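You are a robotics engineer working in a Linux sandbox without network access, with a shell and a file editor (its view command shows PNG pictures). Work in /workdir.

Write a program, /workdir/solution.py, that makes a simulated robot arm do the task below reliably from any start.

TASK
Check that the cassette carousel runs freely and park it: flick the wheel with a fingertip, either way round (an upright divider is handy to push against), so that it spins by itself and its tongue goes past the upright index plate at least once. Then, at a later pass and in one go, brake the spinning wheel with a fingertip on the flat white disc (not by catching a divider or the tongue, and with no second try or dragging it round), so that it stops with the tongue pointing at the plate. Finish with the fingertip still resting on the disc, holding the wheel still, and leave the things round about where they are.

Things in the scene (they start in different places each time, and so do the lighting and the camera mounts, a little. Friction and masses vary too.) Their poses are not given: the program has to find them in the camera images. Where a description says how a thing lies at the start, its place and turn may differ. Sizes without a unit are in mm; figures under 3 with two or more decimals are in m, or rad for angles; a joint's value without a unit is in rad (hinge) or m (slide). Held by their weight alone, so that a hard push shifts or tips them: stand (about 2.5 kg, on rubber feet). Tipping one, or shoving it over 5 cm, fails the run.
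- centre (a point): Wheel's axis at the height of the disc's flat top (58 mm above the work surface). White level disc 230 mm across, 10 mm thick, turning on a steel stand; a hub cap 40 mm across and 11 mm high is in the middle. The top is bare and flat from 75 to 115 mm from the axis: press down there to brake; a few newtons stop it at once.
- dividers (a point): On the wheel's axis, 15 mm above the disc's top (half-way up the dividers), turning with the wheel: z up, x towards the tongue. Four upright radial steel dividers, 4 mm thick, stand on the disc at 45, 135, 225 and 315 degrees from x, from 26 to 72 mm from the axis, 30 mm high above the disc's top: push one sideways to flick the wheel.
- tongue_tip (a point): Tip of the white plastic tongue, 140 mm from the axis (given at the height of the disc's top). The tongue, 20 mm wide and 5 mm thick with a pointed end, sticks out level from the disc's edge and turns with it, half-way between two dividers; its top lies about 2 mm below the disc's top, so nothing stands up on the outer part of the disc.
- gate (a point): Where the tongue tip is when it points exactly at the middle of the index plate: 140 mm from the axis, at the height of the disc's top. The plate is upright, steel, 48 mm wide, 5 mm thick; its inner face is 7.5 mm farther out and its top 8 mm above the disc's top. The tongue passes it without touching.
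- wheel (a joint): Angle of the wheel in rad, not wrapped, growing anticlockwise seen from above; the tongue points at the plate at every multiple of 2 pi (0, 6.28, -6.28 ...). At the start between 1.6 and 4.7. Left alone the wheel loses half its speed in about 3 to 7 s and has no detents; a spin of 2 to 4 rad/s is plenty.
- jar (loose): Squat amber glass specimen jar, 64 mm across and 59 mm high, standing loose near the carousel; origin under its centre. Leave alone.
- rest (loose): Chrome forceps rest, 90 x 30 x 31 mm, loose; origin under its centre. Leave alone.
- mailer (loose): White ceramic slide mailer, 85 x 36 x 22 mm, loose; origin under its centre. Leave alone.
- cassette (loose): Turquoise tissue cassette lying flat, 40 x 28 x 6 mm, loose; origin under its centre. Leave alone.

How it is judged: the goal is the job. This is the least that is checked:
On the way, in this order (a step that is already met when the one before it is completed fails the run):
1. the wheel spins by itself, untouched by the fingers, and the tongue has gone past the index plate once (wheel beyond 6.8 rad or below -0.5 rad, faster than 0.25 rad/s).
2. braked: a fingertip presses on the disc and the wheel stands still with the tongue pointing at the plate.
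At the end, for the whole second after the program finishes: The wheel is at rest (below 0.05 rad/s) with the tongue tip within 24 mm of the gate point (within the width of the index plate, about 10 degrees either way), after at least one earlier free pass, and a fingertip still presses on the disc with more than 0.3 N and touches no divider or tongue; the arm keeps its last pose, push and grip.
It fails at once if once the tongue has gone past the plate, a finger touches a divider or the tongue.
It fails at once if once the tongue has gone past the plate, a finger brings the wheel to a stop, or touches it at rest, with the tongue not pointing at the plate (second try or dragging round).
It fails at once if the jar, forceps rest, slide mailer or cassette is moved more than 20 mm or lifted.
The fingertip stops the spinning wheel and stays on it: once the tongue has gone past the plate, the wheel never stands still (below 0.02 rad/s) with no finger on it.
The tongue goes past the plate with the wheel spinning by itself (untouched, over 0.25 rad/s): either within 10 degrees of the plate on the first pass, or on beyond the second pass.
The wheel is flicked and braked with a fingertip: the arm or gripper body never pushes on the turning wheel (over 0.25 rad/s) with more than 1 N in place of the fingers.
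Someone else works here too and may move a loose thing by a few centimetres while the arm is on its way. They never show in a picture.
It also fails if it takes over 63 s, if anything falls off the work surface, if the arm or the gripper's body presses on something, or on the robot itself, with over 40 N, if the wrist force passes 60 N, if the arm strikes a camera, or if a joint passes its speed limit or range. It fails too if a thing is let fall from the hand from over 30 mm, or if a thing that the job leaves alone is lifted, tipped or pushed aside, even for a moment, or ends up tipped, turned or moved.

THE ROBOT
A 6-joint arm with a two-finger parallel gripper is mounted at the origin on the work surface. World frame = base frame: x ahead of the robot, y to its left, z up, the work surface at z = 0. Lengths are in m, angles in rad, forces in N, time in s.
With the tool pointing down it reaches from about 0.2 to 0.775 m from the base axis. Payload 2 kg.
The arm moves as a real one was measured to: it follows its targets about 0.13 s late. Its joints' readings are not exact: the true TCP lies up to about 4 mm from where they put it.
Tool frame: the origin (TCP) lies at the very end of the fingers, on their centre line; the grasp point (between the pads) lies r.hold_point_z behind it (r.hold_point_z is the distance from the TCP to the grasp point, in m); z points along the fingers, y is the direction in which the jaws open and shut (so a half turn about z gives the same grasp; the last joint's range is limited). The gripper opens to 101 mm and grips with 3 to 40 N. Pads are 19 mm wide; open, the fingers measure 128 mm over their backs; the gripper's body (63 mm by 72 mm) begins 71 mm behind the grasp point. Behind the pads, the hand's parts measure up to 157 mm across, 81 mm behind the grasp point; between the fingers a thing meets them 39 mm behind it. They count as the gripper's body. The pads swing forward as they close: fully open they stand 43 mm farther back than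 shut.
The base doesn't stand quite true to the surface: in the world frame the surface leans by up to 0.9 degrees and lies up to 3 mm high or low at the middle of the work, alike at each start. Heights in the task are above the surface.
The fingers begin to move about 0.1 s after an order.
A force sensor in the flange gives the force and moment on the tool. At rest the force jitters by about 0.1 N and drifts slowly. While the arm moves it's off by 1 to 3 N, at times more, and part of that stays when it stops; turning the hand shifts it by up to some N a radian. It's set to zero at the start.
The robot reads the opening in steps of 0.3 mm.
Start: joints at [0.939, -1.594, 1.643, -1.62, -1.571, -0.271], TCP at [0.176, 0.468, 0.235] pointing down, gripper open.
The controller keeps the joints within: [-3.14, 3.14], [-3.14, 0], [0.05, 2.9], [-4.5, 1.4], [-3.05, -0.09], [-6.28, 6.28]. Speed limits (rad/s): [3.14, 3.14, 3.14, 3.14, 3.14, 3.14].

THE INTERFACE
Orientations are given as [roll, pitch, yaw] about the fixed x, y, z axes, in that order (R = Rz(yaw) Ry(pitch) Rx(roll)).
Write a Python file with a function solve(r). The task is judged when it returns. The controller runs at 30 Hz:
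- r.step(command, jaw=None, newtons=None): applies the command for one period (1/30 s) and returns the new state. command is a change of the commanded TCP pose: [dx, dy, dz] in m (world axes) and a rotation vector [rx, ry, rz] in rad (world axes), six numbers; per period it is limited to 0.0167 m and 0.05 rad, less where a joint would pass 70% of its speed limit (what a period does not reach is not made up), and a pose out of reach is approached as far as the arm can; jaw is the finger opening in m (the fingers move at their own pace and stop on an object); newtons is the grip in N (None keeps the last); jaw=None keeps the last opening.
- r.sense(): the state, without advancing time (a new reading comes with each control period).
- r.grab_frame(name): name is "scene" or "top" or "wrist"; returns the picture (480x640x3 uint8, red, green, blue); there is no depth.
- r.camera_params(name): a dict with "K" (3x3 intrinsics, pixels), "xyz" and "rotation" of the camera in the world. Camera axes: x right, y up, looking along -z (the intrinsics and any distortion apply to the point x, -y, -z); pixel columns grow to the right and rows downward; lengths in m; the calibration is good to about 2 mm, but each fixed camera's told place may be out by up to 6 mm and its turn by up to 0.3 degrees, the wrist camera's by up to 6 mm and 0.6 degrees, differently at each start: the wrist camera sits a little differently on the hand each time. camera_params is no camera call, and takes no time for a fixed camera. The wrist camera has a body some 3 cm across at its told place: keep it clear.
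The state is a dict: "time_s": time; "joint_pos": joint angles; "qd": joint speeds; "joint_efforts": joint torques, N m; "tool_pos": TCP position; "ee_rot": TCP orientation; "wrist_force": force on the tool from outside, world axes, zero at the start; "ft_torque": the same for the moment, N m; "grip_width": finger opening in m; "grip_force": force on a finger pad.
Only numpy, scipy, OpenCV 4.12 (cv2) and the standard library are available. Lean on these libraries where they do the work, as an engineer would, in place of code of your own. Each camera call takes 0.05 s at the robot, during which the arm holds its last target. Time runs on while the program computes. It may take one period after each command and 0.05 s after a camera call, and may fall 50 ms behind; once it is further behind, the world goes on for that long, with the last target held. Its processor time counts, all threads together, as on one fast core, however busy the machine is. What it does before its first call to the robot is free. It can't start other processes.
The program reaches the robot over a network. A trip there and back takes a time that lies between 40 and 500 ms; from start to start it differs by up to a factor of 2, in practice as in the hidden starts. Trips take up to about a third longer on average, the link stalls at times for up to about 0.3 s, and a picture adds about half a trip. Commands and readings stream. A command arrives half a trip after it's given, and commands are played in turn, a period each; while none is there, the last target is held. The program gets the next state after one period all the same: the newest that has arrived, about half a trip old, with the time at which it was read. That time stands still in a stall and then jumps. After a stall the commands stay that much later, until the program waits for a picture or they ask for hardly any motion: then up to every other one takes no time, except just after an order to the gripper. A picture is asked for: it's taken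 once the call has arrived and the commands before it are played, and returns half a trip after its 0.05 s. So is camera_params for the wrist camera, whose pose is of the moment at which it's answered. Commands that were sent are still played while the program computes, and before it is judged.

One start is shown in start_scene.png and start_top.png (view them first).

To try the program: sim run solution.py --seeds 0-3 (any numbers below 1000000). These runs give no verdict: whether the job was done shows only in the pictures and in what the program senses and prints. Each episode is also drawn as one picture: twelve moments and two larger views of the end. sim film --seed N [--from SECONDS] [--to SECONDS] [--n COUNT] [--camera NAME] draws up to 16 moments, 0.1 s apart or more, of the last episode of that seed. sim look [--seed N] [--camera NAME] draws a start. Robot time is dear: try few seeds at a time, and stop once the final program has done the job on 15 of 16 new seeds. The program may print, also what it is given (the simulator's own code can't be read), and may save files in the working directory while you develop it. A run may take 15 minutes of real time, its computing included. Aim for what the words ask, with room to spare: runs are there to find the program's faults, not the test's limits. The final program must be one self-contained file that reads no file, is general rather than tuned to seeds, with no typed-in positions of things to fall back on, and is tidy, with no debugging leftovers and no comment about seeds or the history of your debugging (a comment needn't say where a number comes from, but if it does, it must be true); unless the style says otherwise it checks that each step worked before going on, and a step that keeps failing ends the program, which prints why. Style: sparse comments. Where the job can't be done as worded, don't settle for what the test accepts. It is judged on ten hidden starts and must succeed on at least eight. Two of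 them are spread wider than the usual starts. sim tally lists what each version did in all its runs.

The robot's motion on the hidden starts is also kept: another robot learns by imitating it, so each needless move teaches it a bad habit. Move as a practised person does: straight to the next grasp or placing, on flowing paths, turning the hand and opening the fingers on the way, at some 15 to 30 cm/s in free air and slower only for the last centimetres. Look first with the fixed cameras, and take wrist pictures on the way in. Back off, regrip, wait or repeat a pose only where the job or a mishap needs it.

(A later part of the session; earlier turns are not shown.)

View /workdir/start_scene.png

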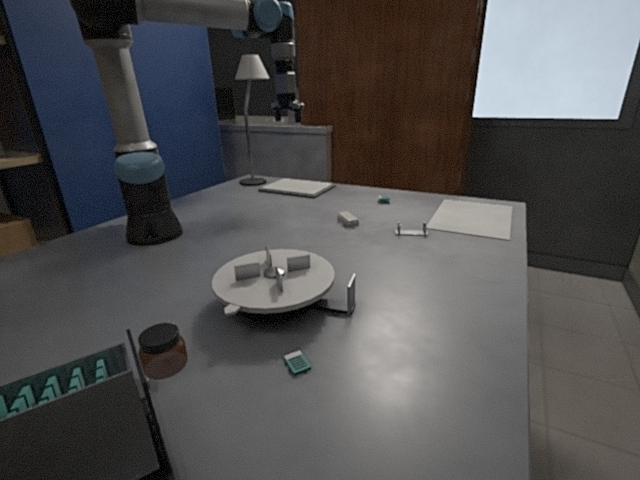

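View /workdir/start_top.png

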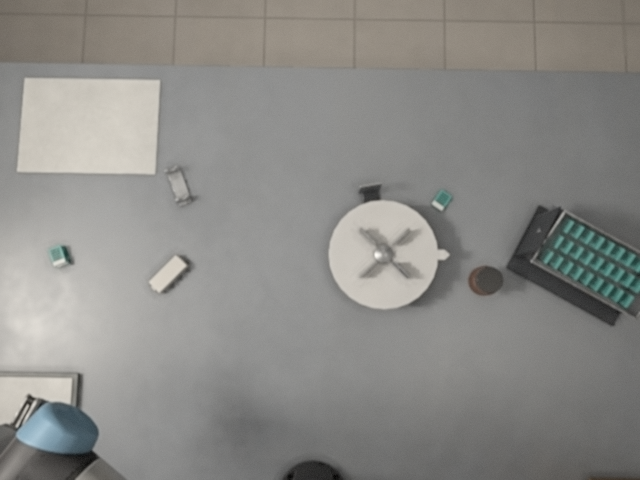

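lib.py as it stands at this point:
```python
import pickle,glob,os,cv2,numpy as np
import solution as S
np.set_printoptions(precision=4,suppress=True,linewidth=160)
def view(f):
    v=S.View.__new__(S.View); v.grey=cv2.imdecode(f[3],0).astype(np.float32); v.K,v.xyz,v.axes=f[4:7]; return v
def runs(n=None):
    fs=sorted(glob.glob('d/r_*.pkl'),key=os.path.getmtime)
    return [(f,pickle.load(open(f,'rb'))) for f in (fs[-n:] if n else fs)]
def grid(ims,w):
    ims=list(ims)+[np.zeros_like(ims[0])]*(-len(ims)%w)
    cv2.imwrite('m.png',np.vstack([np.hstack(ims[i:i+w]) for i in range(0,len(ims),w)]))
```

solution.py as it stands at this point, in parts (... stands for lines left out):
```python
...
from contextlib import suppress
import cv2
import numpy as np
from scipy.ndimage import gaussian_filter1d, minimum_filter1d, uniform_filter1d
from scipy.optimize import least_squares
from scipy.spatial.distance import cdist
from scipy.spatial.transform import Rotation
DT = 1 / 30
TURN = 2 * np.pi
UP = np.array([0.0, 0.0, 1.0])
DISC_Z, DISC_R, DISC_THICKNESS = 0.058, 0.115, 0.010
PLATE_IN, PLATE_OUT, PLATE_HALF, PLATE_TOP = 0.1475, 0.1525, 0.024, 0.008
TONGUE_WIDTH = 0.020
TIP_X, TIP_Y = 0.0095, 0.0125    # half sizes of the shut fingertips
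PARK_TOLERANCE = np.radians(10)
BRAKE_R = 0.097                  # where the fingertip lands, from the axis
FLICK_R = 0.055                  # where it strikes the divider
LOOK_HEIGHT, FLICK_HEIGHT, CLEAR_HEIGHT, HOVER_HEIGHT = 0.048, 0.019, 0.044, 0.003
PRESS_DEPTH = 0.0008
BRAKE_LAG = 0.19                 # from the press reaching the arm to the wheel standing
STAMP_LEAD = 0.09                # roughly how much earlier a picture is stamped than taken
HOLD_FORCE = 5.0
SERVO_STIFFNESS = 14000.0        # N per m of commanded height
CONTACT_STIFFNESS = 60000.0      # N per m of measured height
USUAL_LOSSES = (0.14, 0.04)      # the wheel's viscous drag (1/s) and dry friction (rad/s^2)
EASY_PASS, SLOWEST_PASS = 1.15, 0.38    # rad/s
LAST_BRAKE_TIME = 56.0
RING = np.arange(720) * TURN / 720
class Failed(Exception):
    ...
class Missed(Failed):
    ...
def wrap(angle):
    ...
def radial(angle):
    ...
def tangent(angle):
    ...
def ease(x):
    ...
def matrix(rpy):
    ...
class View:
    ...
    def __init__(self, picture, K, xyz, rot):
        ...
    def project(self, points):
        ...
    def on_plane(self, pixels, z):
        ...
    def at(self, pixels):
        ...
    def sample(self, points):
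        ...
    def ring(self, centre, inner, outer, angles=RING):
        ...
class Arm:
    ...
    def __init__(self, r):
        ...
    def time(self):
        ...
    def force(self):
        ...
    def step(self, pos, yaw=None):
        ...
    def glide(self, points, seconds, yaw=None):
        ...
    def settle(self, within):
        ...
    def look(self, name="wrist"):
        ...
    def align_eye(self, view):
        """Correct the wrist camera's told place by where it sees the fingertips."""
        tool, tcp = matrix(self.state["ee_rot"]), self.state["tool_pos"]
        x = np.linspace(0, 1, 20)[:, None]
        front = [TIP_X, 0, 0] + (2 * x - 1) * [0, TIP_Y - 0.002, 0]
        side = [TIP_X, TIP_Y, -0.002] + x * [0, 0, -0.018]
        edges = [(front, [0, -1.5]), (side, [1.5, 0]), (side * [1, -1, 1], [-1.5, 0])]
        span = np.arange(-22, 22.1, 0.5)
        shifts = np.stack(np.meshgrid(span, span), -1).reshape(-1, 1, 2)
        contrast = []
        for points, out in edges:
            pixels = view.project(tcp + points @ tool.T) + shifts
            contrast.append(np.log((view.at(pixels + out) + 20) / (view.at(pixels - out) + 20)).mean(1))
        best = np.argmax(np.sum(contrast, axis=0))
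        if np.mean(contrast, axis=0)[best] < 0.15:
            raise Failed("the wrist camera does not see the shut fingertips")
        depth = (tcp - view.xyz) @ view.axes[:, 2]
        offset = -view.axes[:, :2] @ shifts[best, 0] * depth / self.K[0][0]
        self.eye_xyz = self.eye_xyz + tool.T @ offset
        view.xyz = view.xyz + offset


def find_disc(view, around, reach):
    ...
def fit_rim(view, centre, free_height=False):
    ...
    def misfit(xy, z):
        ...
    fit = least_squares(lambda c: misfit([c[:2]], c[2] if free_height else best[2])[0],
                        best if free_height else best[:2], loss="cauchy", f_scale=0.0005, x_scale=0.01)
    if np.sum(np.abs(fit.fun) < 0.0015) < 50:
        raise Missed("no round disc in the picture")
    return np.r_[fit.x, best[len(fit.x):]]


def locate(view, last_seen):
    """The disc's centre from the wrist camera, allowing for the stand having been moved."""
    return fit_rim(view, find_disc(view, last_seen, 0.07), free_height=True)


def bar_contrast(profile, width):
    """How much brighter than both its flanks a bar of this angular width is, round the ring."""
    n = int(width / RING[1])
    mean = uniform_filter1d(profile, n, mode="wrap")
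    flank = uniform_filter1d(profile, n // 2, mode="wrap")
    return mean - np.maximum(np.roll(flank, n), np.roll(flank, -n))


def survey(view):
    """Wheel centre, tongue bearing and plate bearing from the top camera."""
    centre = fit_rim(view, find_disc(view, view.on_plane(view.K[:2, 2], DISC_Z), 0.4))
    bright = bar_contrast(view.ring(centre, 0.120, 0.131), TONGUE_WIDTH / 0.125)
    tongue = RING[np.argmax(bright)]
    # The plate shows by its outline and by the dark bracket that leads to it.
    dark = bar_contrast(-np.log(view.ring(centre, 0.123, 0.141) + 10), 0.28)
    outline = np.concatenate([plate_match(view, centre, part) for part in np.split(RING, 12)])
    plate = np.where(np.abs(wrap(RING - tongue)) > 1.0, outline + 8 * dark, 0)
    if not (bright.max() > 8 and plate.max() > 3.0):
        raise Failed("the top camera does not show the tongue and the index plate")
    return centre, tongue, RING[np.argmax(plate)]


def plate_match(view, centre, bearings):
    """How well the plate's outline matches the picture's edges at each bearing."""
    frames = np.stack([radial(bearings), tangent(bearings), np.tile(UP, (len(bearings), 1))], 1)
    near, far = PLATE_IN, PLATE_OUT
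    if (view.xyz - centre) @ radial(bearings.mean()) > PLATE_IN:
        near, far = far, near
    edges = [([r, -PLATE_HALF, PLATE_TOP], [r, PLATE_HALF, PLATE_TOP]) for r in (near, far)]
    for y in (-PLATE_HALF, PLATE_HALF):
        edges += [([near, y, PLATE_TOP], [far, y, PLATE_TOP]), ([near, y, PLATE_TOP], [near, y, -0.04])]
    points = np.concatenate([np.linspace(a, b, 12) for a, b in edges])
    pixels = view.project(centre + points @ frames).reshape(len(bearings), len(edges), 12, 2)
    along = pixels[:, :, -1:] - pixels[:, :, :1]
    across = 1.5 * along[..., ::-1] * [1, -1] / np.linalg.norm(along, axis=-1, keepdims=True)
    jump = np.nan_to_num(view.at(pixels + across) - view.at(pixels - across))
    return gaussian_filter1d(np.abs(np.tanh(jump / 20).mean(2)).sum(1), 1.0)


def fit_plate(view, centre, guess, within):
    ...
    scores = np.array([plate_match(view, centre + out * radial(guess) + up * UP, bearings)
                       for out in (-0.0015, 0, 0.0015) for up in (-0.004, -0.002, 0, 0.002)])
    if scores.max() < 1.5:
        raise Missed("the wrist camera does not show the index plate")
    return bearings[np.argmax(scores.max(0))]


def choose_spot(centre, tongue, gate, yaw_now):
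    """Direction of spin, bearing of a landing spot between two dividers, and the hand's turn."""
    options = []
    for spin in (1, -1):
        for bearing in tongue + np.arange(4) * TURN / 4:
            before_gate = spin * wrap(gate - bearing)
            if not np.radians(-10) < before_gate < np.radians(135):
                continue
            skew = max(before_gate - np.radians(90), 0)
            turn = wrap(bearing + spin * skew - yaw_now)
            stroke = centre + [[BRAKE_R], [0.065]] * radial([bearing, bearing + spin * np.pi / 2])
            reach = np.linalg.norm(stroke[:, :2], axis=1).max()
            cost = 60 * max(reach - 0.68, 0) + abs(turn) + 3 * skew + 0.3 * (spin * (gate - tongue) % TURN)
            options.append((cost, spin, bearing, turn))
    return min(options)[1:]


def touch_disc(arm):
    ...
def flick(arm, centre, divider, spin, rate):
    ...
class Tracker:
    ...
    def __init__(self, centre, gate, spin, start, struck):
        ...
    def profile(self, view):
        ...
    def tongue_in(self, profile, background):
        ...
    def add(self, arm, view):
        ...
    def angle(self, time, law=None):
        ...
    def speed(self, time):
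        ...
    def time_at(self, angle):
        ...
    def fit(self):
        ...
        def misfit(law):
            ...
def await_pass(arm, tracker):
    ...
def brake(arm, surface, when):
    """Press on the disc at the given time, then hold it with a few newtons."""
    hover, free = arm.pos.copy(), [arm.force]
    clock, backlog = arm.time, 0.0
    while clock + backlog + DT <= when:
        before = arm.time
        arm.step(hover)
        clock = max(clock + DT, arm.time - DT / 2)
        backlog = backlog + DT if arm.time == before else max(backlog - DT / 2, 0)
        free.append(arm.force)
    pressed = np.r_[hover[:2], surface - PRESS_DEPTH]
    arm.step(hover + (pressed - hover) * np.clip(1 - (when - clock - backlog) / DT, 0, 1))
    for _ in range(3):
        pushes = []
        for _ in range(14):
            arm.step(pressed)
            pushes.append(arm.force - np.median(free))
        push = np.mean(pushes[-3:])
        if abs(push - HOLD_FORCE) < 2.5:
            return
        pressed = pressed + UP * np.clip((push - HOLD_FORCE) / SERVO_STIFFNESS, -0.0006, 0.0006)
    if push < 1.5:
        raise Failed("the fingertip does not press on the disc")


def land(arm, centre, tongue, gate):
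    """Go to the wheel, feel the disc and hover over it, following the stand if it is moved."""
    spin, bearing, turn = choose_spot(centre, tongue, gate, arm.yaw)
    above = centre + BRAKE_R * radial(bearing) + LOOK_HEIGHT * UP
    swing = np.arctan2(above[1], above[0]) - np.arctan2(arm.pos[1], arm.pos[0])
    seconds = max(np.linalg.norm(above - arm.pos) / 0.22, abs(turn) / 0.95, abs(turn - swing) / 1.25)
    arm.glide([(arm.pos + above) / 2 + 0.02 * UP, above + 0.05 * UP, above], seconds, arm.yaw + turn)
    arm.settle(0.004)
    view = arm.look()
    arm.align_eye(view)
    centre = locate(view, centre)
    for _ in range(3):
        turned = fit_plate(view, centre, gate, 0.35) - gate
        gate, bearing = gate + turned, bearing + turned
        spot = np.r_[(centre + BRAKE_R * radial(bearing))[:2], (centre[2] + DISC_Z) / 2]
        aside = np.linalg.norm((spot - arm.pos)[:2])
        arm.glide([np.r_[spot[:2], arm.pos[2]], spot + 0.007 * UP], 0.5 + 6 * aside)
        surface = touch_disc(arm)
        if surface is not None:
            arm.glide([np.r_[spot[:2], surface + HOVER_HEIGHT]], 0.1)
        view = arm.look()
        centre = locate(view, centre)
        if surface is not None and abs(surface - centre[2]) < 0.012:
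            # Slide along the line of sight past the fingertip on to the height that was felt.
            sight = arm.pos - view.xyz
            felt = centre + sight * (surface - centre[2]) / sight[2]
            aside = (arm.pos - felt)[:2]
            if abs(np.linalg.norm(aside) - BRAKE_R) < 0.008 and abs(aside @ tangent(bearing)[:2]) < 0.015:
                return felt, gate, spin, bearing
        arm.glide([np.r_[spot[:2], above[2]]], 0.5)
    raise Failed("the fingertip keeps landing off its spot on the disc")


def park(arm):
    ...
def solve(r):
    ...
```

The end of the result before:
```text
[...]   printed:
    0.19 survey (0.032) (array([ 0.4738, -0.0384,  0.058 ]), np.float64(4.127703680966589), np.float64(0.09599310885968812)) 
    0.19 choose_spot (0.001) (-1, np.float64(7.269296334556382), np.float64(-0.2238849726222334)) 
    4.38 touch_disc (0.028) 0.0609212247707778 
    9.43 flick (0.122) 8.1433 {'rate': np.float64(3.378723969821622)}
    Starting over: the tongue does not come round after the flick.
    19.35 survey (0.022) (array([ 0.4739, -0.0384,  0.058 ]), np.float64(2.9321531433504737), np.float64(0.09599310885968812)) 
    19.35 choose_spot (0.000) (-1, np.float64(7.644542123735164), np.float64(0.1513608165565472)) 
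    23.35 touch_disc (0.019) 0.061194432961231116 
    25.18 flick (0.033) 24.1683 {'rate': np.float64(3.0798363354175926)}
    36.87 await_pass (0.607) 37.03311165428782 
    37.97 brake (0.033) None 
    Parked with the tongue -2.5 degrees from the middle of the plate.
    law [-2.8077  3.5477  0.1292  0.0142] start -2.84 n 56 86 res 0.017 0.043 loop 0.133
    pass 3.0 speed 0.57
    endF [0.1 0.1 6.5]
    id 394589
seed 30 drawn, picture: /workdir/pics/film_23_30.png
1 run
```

```bash
cd /workdir; cat > t6.py <<'E'
from lib import *
import time
for f,O in runs():
    out=[]
    for fr in O['fr'][1:6]+O['fr'][-1:]:
        if fr[0]!='wrist': continue
        a=S.Arm.__new__(S.Arm); a.state=fr[7]; a.K=fr[4]; a.eye_xyz=np.zeros(3); t=time.process_time(); a.align_eye(view(fr)); out.append(np.linalg.norm(a.eye_xyz)*1e3)
    print(f,np.round(out,1),round(time.process_time()-t,3))
E
python3 t6.py
python3 - <<'E'
s=open('solution.py').read()
def rep(a,b):
    global s
    assert s.count(a)==1,a
    s=s.replace(a,b)
i=s.index("def survey"); j=s.index("def plate_match"); sv=s[i:j]; s=s[:i]+s[j:]
rep("def choose_spot",sv+"def choose_spot")
rep("span = np.arange(-22, 22.1, 0.5)","span = np.arange(-22, 23)")
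rep('''def locate(view, last_seen):
    """The disc's centre from the wrist camera, allowing for the stand having been moved."""
    return fit_rim(view, find_disc(view, last_seen, 0.07), free_height=True)
''','''def locate(arm, last_seen):
    """A wrist view and the disc's centre in it, allowing for the stand having been moved."""
    view = arm.look()
    arm.align_eye(view)
    return view, fit_rim(view, find_disc(view, last_seen, 0.07), free_height=True)
''')
rep('''    view = arm.look()
    arm.align_eye(view)
    centre = locate(view, centre)
''','''    view, centre = locate(arm, centre)
''')
rep('''        view = arm.look()
        centre = locate(view, centre)
''','''        view, centre = locate(arm, centre)
''')
rep('''            aside = (arm.pos - felt)[:2]
            if abs(np.linalg.norm(aside) - BRAKE_R) < 0.008 and abs(aside @ tangent(bearing)[:2]) < 0.015:
''','''            off_spot = arm.pos - felt - BRAKE_R * radial(bearing)
            if abs(off_spot @ radial(bearing)) < 0.008 and abs(off_spot @ tangent(bearing)) < 0.015:
''')
rep("    for _ in range(3):\n        pushes = []","    for _ in range(3):\n        pushes = []")
rep("    clock, backlog = arm.time, 0.0\n","    # A stall freezes the state's time and queues commands; the queue drains while holding still.\n    clock, backlog = arm.time, 0.0\n")
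open('solution.py','w').write(s)
E
python3 -c "import solution"; sim run solution.py --seeds 200-203
```

```text
d/r_405699.pkl [0.  0.3 0.3 0.3 0.3 0.3] 0.023
d/r_392663.pkl [0.3 0.3 0.4 0.4 0.4 0.3] 0.022
d/r_415529.pkl [0.5 0.5 0.5 0.5 0.5 0.5] 0.021
d/r_418075.pkl [0.3 0.  0.3 0.3 0.3 0. ] 0.023
d/r_400734.pkl [0. 0. 0. 0. 0. 0.] 0.023
d/r_388232.pkl [0.4 0.5 0.5 0.5 0.5 0.5] 0.022
d/r_413614.pkl [0.  0.6 0.6 0.6 0.6 0.6] 0.023
d/r_412962.pkl [0.  0.  0.4 0.4 0.4 0. ] 0.022
d/r_404034.pkl [0.  0.3 0.3 0.3 0.3 0.3] 0.022
d/r_385534.pkl [0.3 0.3 0.  0.3 0.  0.3] 0.023
d/r_394589.pkl [0.3 0.3 4.1 5.  4.7 0. ] 0.023
seed 200: ran (20.97 s, 0.05 s of it while the program computed)
  peaks (forces smoothed over 0.04 s; joint_speed as a share of its limit): {'wrist_N': 7.45, 'joint_speed': 0.25}
  printed:
    Parked with the tongue +0.0 degrees from the middle of the plate.
seed 201: ran (14.38 s)
  peaks (forces smoothed over 0.04 s; joint_speed as a share of its limit): {'wrist_N': 8.24, 'joint_speed': 0.27}
  printed:
    Parked with the tongue -0.3 degrees from the middle of the plate.
seed 202: ran (15.52 s)
  peaks (forces smoothed over 0.04 s; joint_speed as a share of its limit): {'wrist_N': 7.78, 'joint_speed': 0.26}
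  printed:
    Parked with the tongue -2.5 degrees from the middle of the plate.
seed 203: ran (15.73 s, 0.1 s of it while the program computed)
  peaks (forces smoothed over 0.04 s; joint_speed as a share of its limit): {'wrist_N': 8.47, 'joint_speed': 0.25}; upsets: ['stand was moved 23 mm at 2.3 s']
  printed:
    Parked with the tongue -0.3 degrees from the middle of the plate.
seed 200 drawn, picture: /workdir/pics/film_27_200.png
seed 201 drawn, picture: /workdir/pics/film_27_201.png
seed 202 drawn, picture: /workdir/pics/film_27_202.png
seed 203 drawn, picture: /workdir/pics/film_27_203.png
4 run
```

```bash
cd /workdir; cat > t7.py <<'E'
from lib import *
O=pickle.load(open('d/r_394589.pkl','rb')); ims=[]
for fr in O['fr'][1:6]+O['fr'][-1:]:
    a=S.Arm.__new__(S.Arm); a.state=fr[7]; a.K=fr[4]; a.eye_xyz=np.zeros(3); v=view(fr); a.align_eye(v); print(a.eye_xyz)
    z=cv2.cvtColor(cv2.resize(v.grey[210:320,220:340].astype(np.uint8),None,fx=4,fy=4,interpolation=2),8)
    for y in(-.0125,.0125):
        for h in (0,-.02): cv2.circle(z,tuple(np.int32((v.project(a.state['tool_pos']+S.matrix(a.state['ee_rot'])@[.0095,y,h])-[219.5,209.5])*4)),3,(0,0,255),-1)
    ims.append(z)
grid(ims,3)
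E
python3 t7.py
```

View /workdir/m.png

View /workdir/pics/film_27_203.png

```text
[0. 0. 0.]
[-0.0005 -0.     -0.0002]
[0. 0. 0.]
[0.0044 0.0011 0.002 ]
[0.0039 0.0011 0.0018]
[0. 0. 0.]
```

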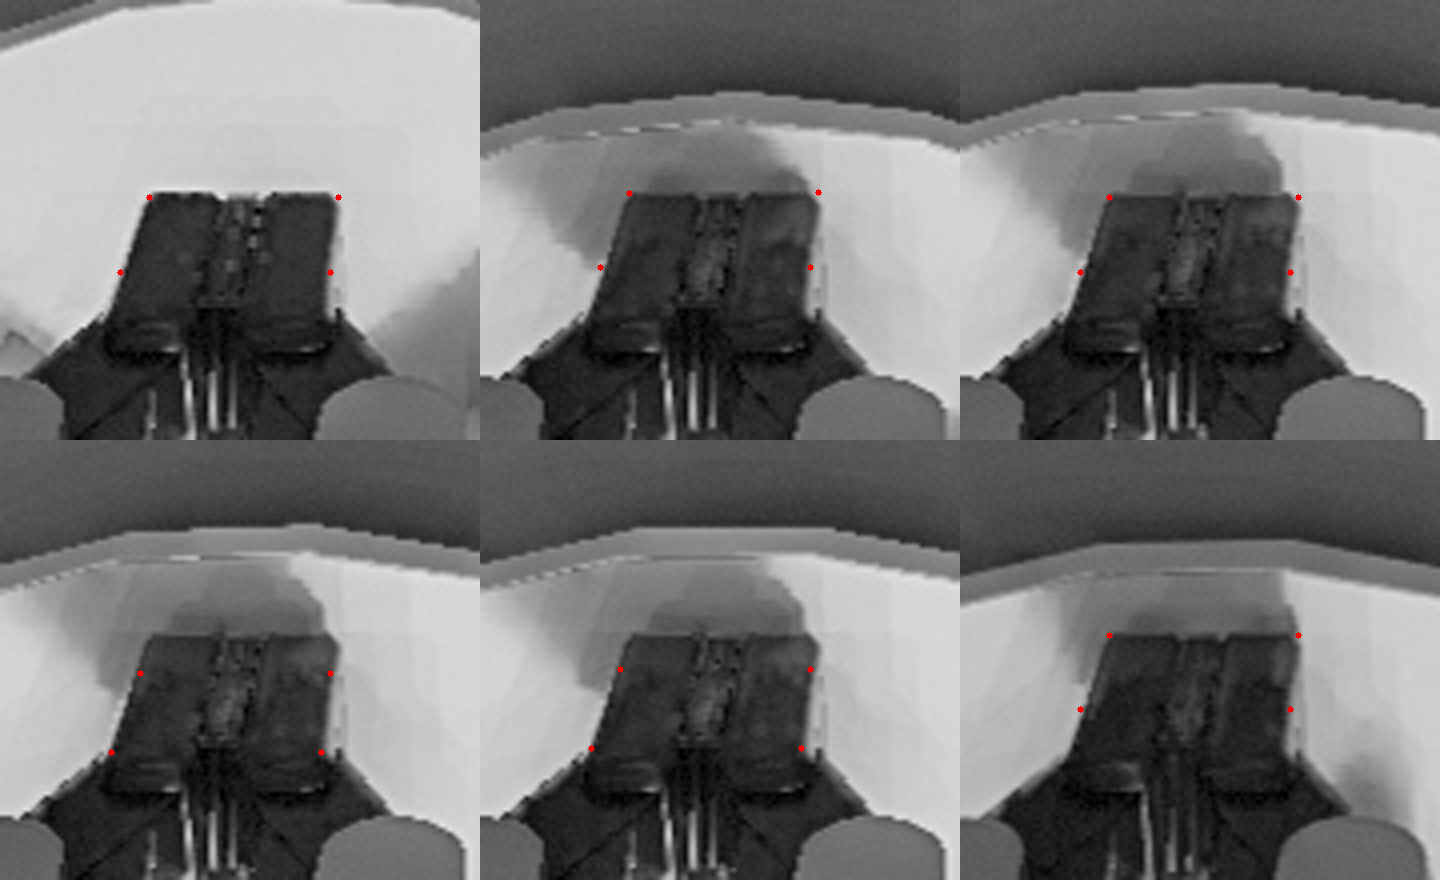

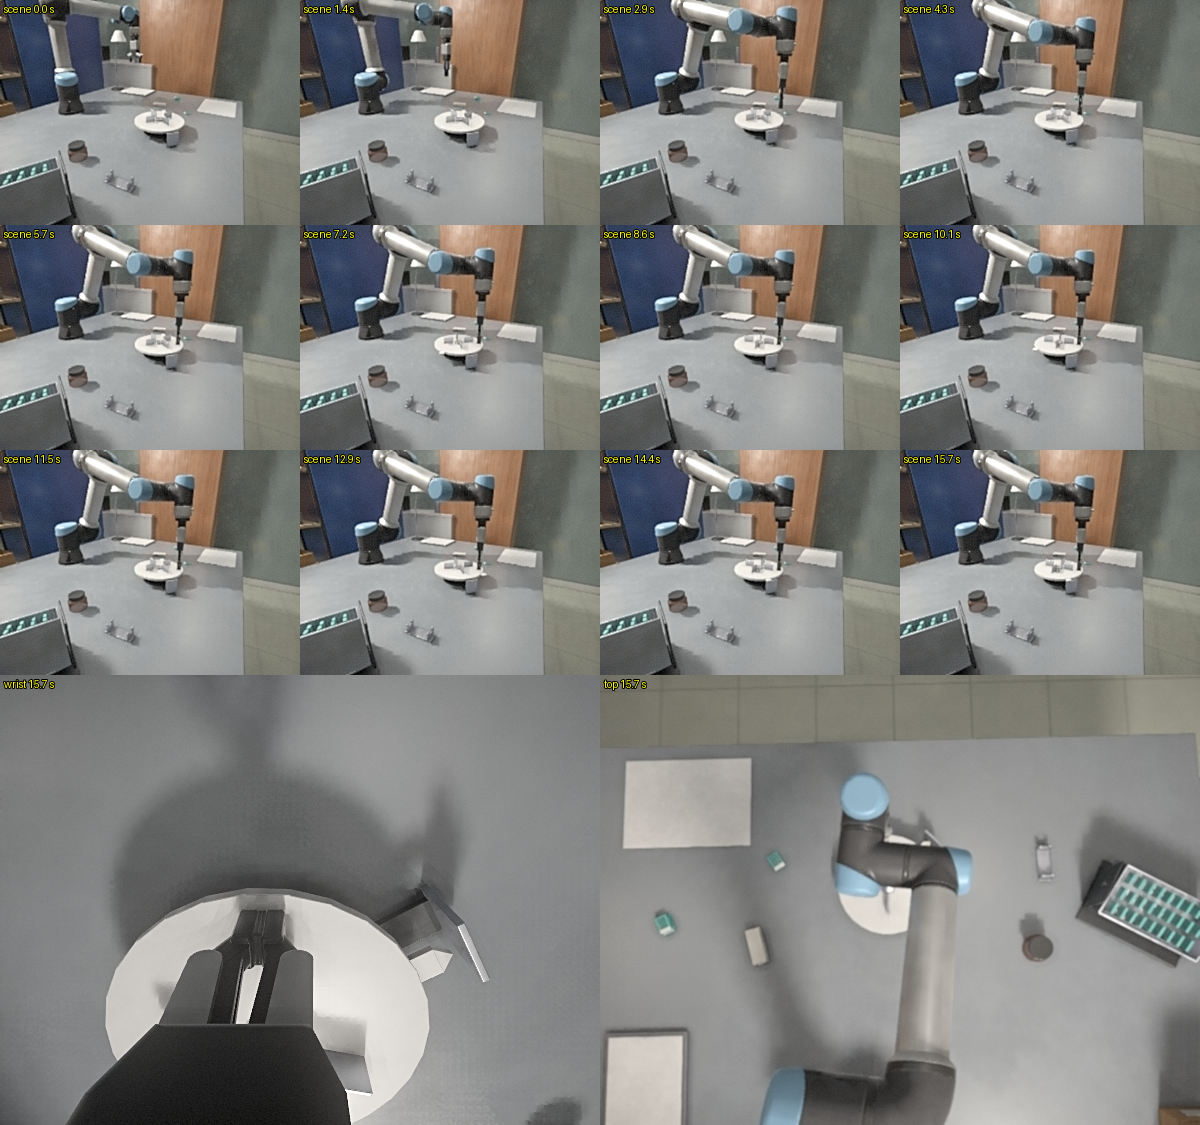

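```bash
cd /workdir; python3 - <<'E'
s=open('solution.py').read()
def rep(a,b):
    global s
    assert s.count(a)==1,a
    s=s.replace(a,b)
rep("""            contrast.append(np.log((view.at(pixels + out) + 20) / (view.at(pixels - out) + 20)).mean(1))
        best = np.argmax(np.sum(contrast, axis=0))
        if np.mean(contrast, axis=0)[best] < 0.15:
""","""            ratio = (view.at(pixels + out) + 20) / (view.at(pixels - out) + 20)
            score += np.tanh(np.log(ratio) / 0.35).mean(1)
        best = np.argmax(score)
        if score[best] < 1.2:
""")
rep("        contrast = []\n","        score = np.zeros(len(shifts))\n")
open('solution.py','w').write(s)
E
cat > t6.py <<'E'
from lib import *
for f,O in runs():
    out=[]
    for fr in O['fr'][1:14]+O['fr'][-1:]:
        if fr[0]!='wrist': continue
        a=S.Arm.__new__(S.Arm); a.state=fr[7]; a.K=fr[4]; a.eye_xyz=np.zeros(3); a.align_eye(view(fr)); out.append(np.linalg.norm(a.eye_xyz)*1e3)
    print(f,np.round(out,1))
for f in glob.glob('d/s_*.pkl'):
    o=pickle.load(open(f,'rb')); c,im=o['wrist']; a=S.Arm.__new__(S.Arm); a.state=o['s']; a.K=c['K']; a.eye_xyz=np.zeros(3); a.align_eye(S.View(im,c['K'],c['xyz'],S.matrix(c['rotation']))); print(a.eye_xyz*1e3)
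E
python3 t6.py
```

```text
d/r_405699.pkl [0. 0. 0. 0. 0. 0. 0. 0. 0. 0. 0. 0. 0. 0.]
d/r_392663.pkl [0. 0. 0. 0. 0. 0. 0. 0. 0. 0. 0. 0. 0. 0.]
d/r_415529.pkl [0.  0.  0.  0.  0.  0.  0.  0.  0.  0.  0.  0.5 0.  0. ]
d/r_418075.pkl [0.5 0.  0.5 0.5 0.5 0.5 0.5 0.  0.5 0.5 0.5 0.5 0.5 0. ]
d/r_400734.pkl [0. 0. 0. 0. 0. 0. 0. 0. 0. 0. 0. 0. 0. 0.]
d/r_388232.pkl [0.5 0.5 0.5 0.5 0.5 0.5 0.5 0.5 0.5 0.5 0.5 0.5 0.5 0.5]
d/r_413614.pkl [0.  0.5 0.8 0.8 0.8 0.5 0.5 0.8 0.8 0.5 0.5 0.5 0.5 0.5]
d/r_412962.pkl [0. 0. 0. 0. 0. 0. 0. 0. 0. 0. 0. 0. 0. 0.]
d/r_404034.pkl [0.  0.5 0.  0.  0.  0.  0.  0.  0.  0.  0.  0.  0.  0. ]
d/r_385534.pkl [0. 0. 0. 0. 0. 0. 0. 0. 0. 0. 0. 0. 0. 0.]
d/r_394589.pkl [0.  0.5 0.  0.  0.  0.  0.  0.  0.  0.  0.  0.  0.  0. ]
[-3.4399 -2.1536 -1.5318]
[-0.9829 -0.5384 -0.4376]
[1.4745 0.5386 0.6563]
[ 4.4254 -1.6124  1.9674]
[ 4.4254 -1.6124  1.9674]
[3.4385 4.3057 1.5329]
```

```bash
cd /workdir; md5sum solution.py; sim run solution.py --seeds 300-303 | grep -v printed; sim run solution.py --seeds 304-307 | grep -v printed
```

```text
b252253cbefdea9216e8e8fd1e5453a7  solution.py
seed 300: ran (12.43 s)
  peaks (forces smoothed over 0.04 s; joint_speed as a share of its limit): {'wrist_N': 10.1, 'joint_speed': 0.24}; upsets: ['stand was moved 15 mm at 1.9 s']
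    Parked with the tongue +4.5 degrees from the middle of the plate.
seed 301: ran (16.4 s)
  peaks (forces smoothed over 0.04 s; joint_speed as a share of its limit): {'wrist_N': 7.88, 'joint_speed': 0.25}; upsets: ['stand was moved 23 mm at 1.9 s']
    Parked with the tongue -1.0 degrees from the middle of the plate.
seed 302: ran (17.63 s)
  peaks (forces smoothed over 0.04 s; joint_speed as a share of its limit): {'wrist_N': 7.98, 'joint_speed': 0.26}; upsets: ['stand was moved 35 mm at 2.0 s']
    Parked with the tongue -2.0 degrees from the middle of the plate.
seed 303: ran (14.65 s)
  peaks (forces smoothed over 0.04 s; joint_speed as a share of its limit): {'wrist_N': 7.3, 'joint_speed': 0.25}
    Parked with the tongue -1.2 degrees from the middle of the plate.
seed 300 drawn, picture: /workdir/pics/film_31_300.png
seed 301 drawn, picture: /workdir/pics/film_31_301.png
seed 302 drawn, picture: /workdir/pics/film_31_302.png
seed 303 drawn, picture: /workdir/pics/film_31_303.png
4 run
seed 304: ran (15.09 s)
  peaks (forces smoothed over 0.04 s; joint_speed as a share of its limit): {'wrist_N': 9.14, 'joint_speed': 0.25}
    Parked with the tongue +0.0 degrees from the middle of the plate.
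seed 305: ran (15.12 s, 0.05 s of it while the program computed)
  peaks (forces smoothed over 0.04 s; joint_speed as a share of its limit): {'wrist_N': 10.15, 'joint_speed': 0.23}; upsets: ['stand was moved 32 mm at 1.4 s']
    Parked with the tongue +1.5 degrees from the middle of the plate.
seed 306: ran (15.99 s)
  peaks (forces smoothed over 0.04 s; joint_speed as a share of its limit): {'wrist_N': 10.93, 'joint_speed': 0.29}; upsets: ['stand was moved 31 mm at 1.6 s']
    Parked with the tongue -1.0 degrees from the middle of the plate.
seed 307: ran (11.52 s)
  peaks (forces smoothed over 0.04 s; joint_speed as a share of its limit): {'wrist_N': 7.83, 'joint_speed': 0.34}
    Parked with the tongue +3.5 degrees from the middle of the plate.
seed 304 drawn, picture: /workdir/pics/film_35_304.png
seed 305 drawn, picture: /workdir/pics/film_35_305.png
seed 306 drawn, picture: /workdir/pics/film_35_306.png
seed 307 drawn, picture: /workdir/pics/film_35_307.png
4 run
```

```bash
cd /workdir; sim run solution.py --seeds 308-311 | grep -v printed; sim run solution.py --seeds 312-315 | grep -v printed; python3 - <<'E'
from lib import *
ims=[]
for s in range(300,316):
    im=cv2.imread(glob.glob(f'pics/film_*_{s}.png')[0])[775:,30:550].copy(); cv2.putText(im,str(s),(5,25),0,.8,(0,255,255),2); ims.append(im)
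grid(ims,4)
E
sim tally | tail -15
```

View /workdir/m.png

```text
seed 308: ran (15.98 s)
  peaks (forces smoothed over 0.04 s; joint_speed as a share of its limit): {'wrist_N': 10.24, 'joint_speed': 0.3}; upsets: ['stand was moved 21 mm at 1.9 s']
    Parked with the tongue +1.0 degrees from the middle of the plate.
seed 309: ran (16.91 s)
  peaks (forces smoothed over 0.04 s; joint_speed as a share of its limit): {'wrist_N': 7.15, 'joint_speed': 0.26}
    Parked with the tongue -3.0 degrees from the middle of the plate.
seed 310: ran (16.12 s)
  peaks (forces smoothed over 0.04 s; joint_speed as a share of its limit): {'wrist_N': 8.17, 'joint_speed': 0.29}
    Parked with the tongue -2.5 degrees from the middle of the plate.
seed 311: ran (14.33 s)
  peaks (forces smoothed over 0.04 s; joint_speed as a share of its limit): {'wrist_N': 7.17, 'joint_speed': 0.25}
    Parked with the tongue +0.5 degrees from the middle of the plate.
seed 308 drawn, picture: /workdir/pics/film_39_308.png
seed 309 drawn, picture: /workdir/pics/film_39_309.png
seed 310 drawn, picture: /workdir/pics/film_39_310.png
seed 311 drawn, picture: /workdir/pics/film_39_311.png
4 run
seed 312: ran (12.77 s)
  peaks (forces smoothed over 0.04 s; joint_speed as a share of its limit): {'wrist_N': 10.47, 'joint_speed': 0.27}; upsets: ['stand was moved 31 mm at 2.3 s']
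    Parked with the tongue -4.0 degrees from the middle of the plate.
seed 313: ran (16.42 s)
  peaks (forces smoothed over 0.04 s; joint_speed as a share of its limit): {'wrist_N': 8.03, 'joint_speed': 0.28}; upsets: ['stand was moved 16 mm at 2.0 s']
    Parked with the tongue -1.5 degrees from the middle of the plate.
seed 314: ran (15.47 s)
  peaks (forces smoothed over 0.04 s; joint_speed as a share of its limit): {'wrist_N': 9.08, 'joint_speed': 0.25}; upsets: ['stand was moved 18 mm at 1.8 s']
    Parked with the tongue +0.3 degrees from the middle of the plate.
seed 315: ran (16.89 s)
  peaks (forces smoothed over 0.04 s; joint_speed as a share of its limit): {'wrist_N': 8.78, 'joint_speed': 0.28}
    Parked with the tongue -1.0 degrees from the middle of the plate.
seed 312 drawn, picture: /workdir/pics/film_43_312.png
seed 313 drawn, picture: /workdir/pics/film_43_313.png
seed 314 drawn, picture: /workdir/pics/film_43_314.png
seed 315 drawn, picture: /workdir/pics/film_43_315.png
4 run
version 1, probe.py: 1 runs, on seeds 0; peak wrist force 0 N, highest fall 0 mm, largest shift of a thing to be left alone 0 mm
version 2, probe.py: 6 runs, on seeds 0-5; peak wrist force 0 N, highest fall 0 mm, largest shift of a thing to be left alone 0 mm
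version 3, exp.py: 1 runs, on seeds 2; peak wrist force 23 N, highest fall 0 mm, largest shift of a thing to be left alone 0 mm
version 4, dev.py: 6 runs, on seeds 2-3,10-13; peak wrist force 11 N, highest fall 0 mm, largest shift of a thing to be left alone 0 mm
version 5, stall.py: 4 runs, on seeds 11; peak wrist force 11 N, highest fall 0 mm, largest shift of a thing to be left alone 0 mm
version 6, dev.py: 4 runs, on seeds 20-23; peak wrist force 10 N, highest fall 0 mm, largest shift of a thing to be left alone 0 mm
version 7, weak.py: 1 runs, on seeds 30; peak wrist force 9 N, highest fall 0 mm, largest shift of a thing to be left alone 0 mm
version 8, solution.py: 4 runs, on seeds 200-203; peak wrist force 8 N, highest fall 0 mm, largest shift of a thing to be left alone 0 mm
version 9, solution.py as it stands: 16 runs, on seeds 300-315; peak wrist force 11 N, highest fall 0 mm, largest shift of a thing to be left alone 0 mm
```

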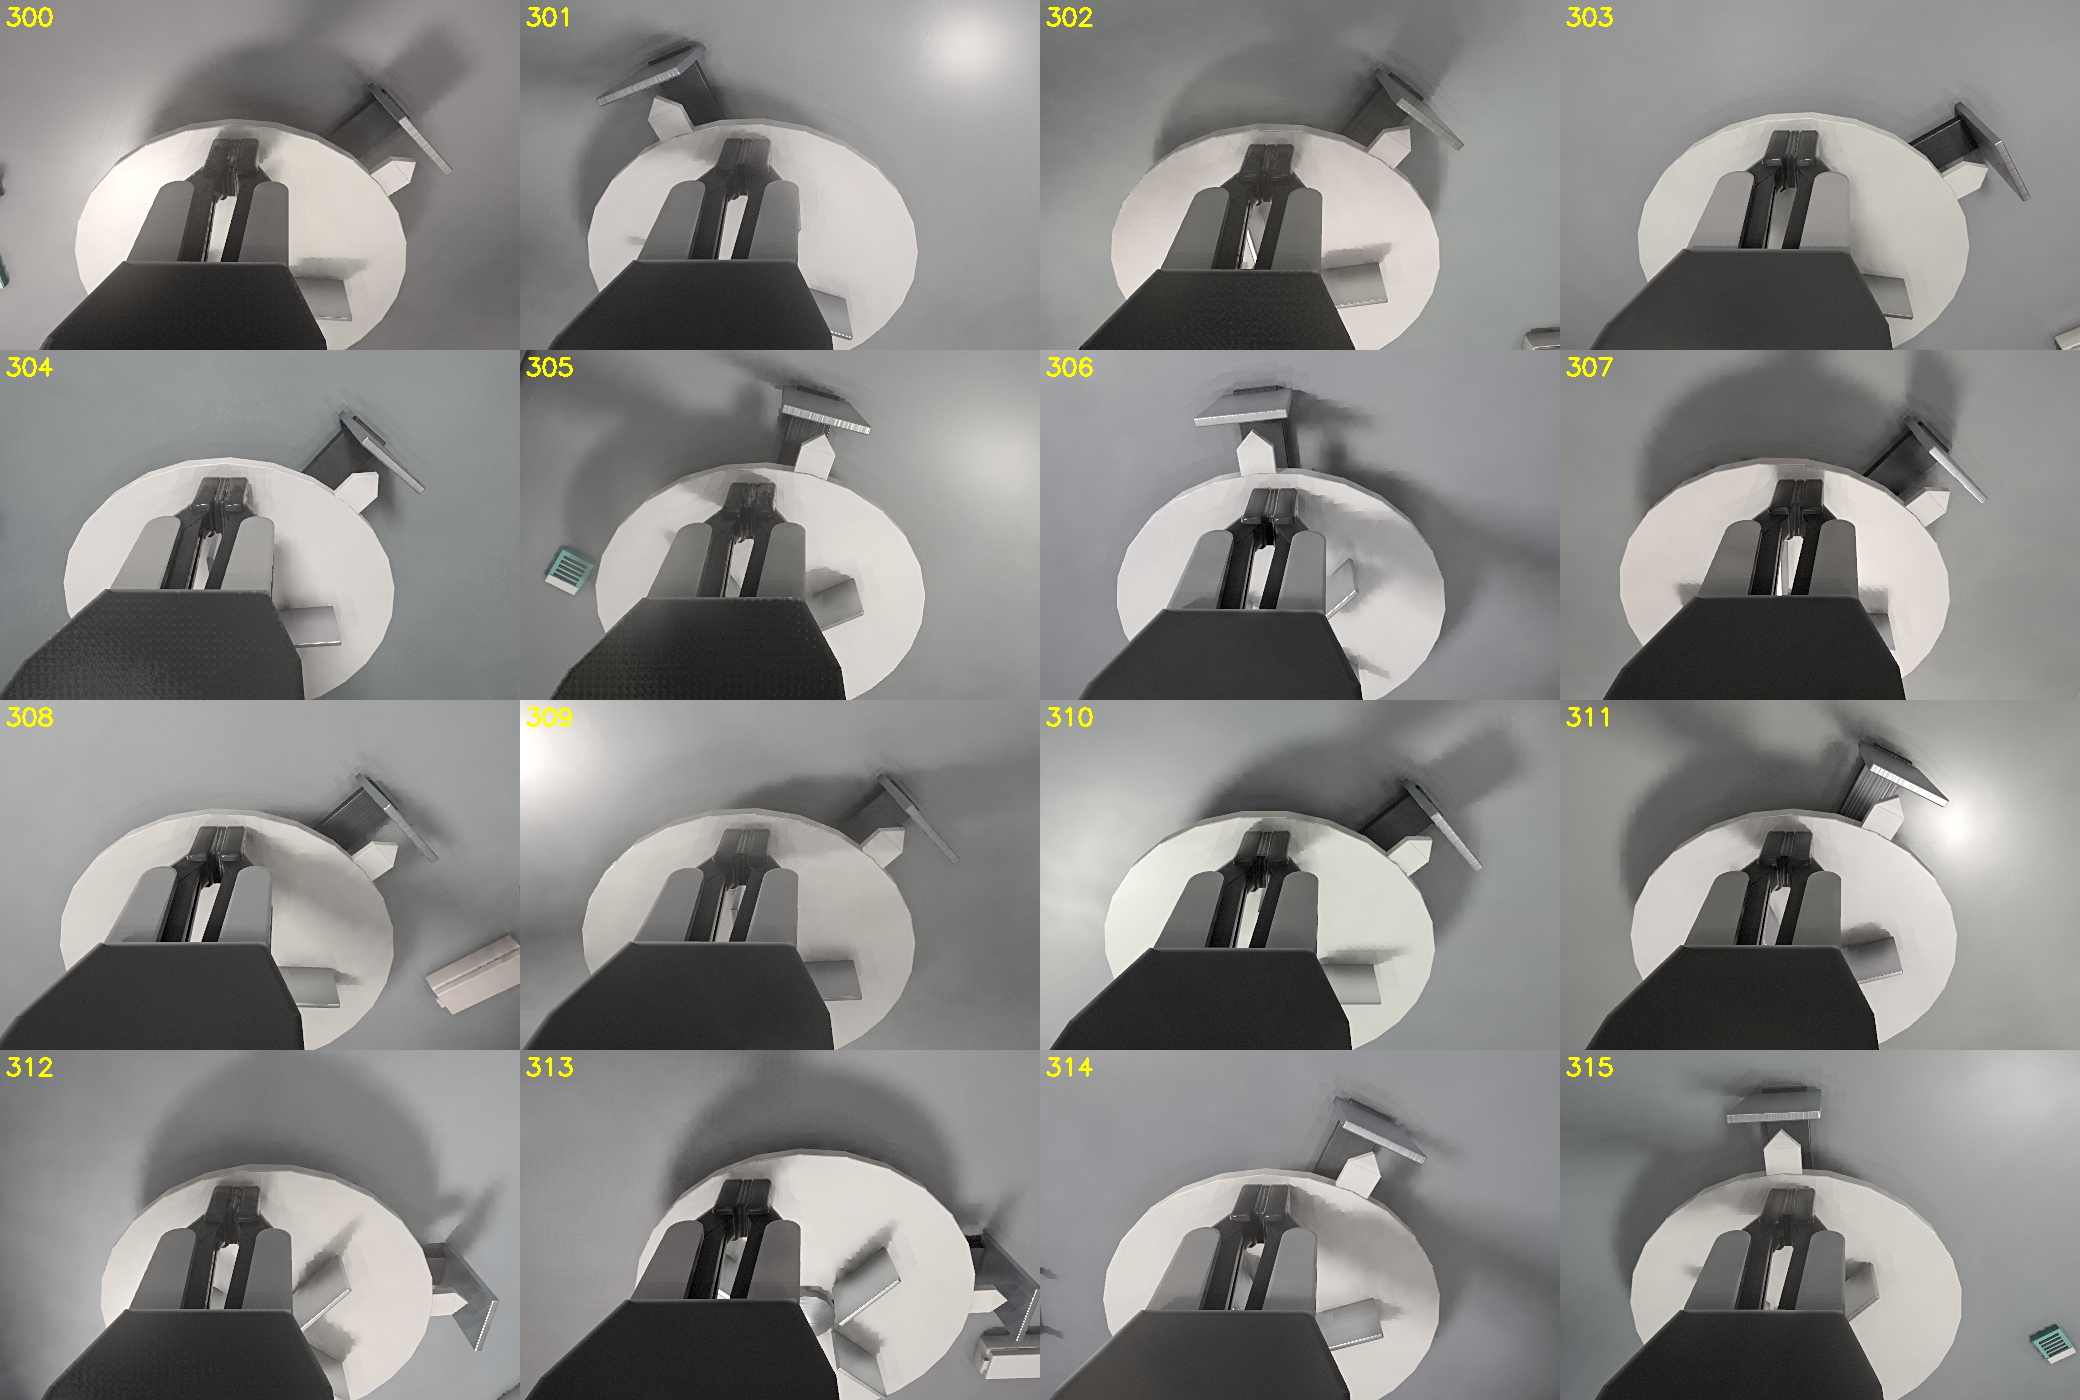

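```bash
cd /workdir; sim film --seed 307 --from 5.0 --to 11.0 --n 16 --camera scene; md5sum solution.py; mkdir -p dev_files; mv probe.py exp.py dev.py stall.py weak.py mc.py lib.py show.py rec.py t?.py v*.py looks.txt delay.txt p_*.png w.png m.png d dev_files/; rm -rf __pycache__; cp $(ls -t pics/part_* | head -1) dev_files/last.png; ls
```

View /workdir/dev_files/last.png

```text
picture: /workdir/pics/part_1_307.png
b252253cbefdea9216e8e8fd1e5453a7  solution.py
dev_files
pics
solution.py
start_scene.png
start_top.png
```

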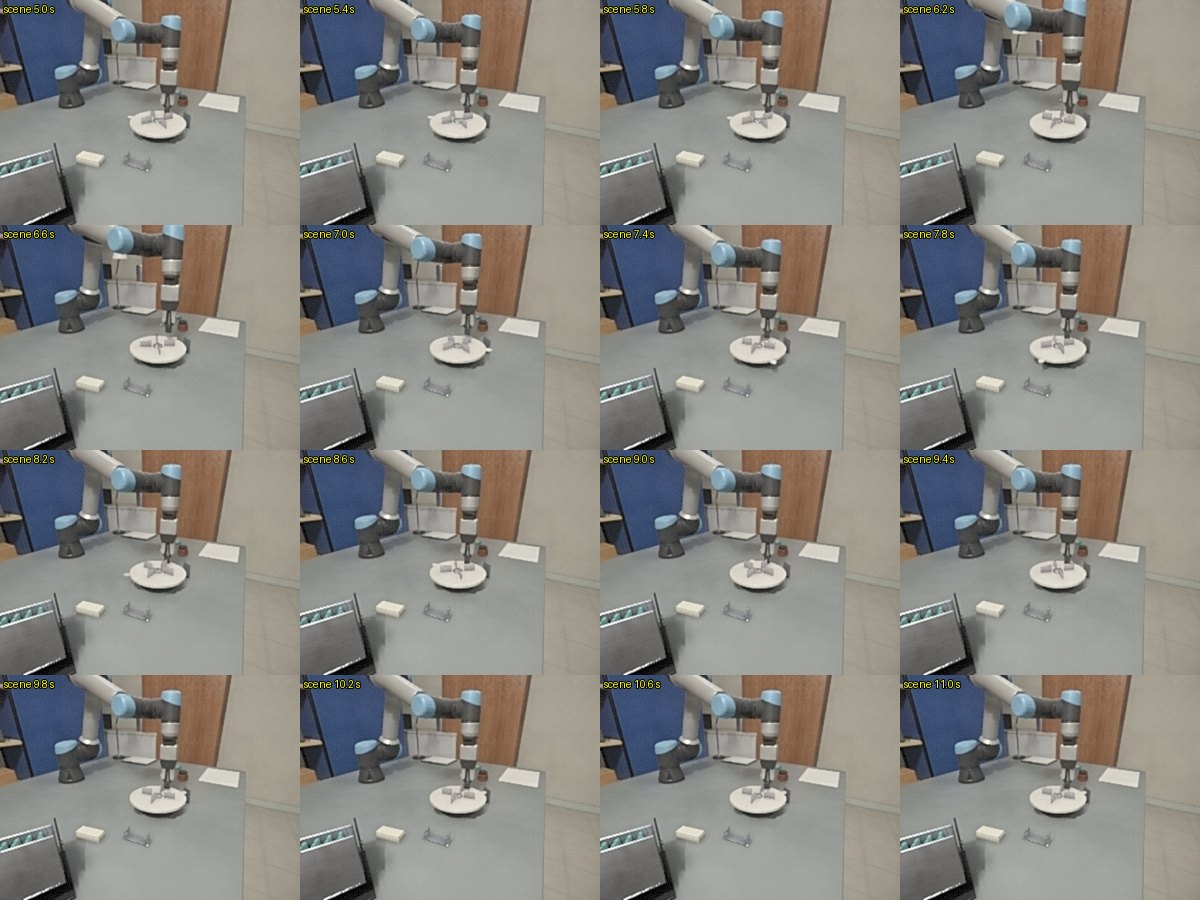

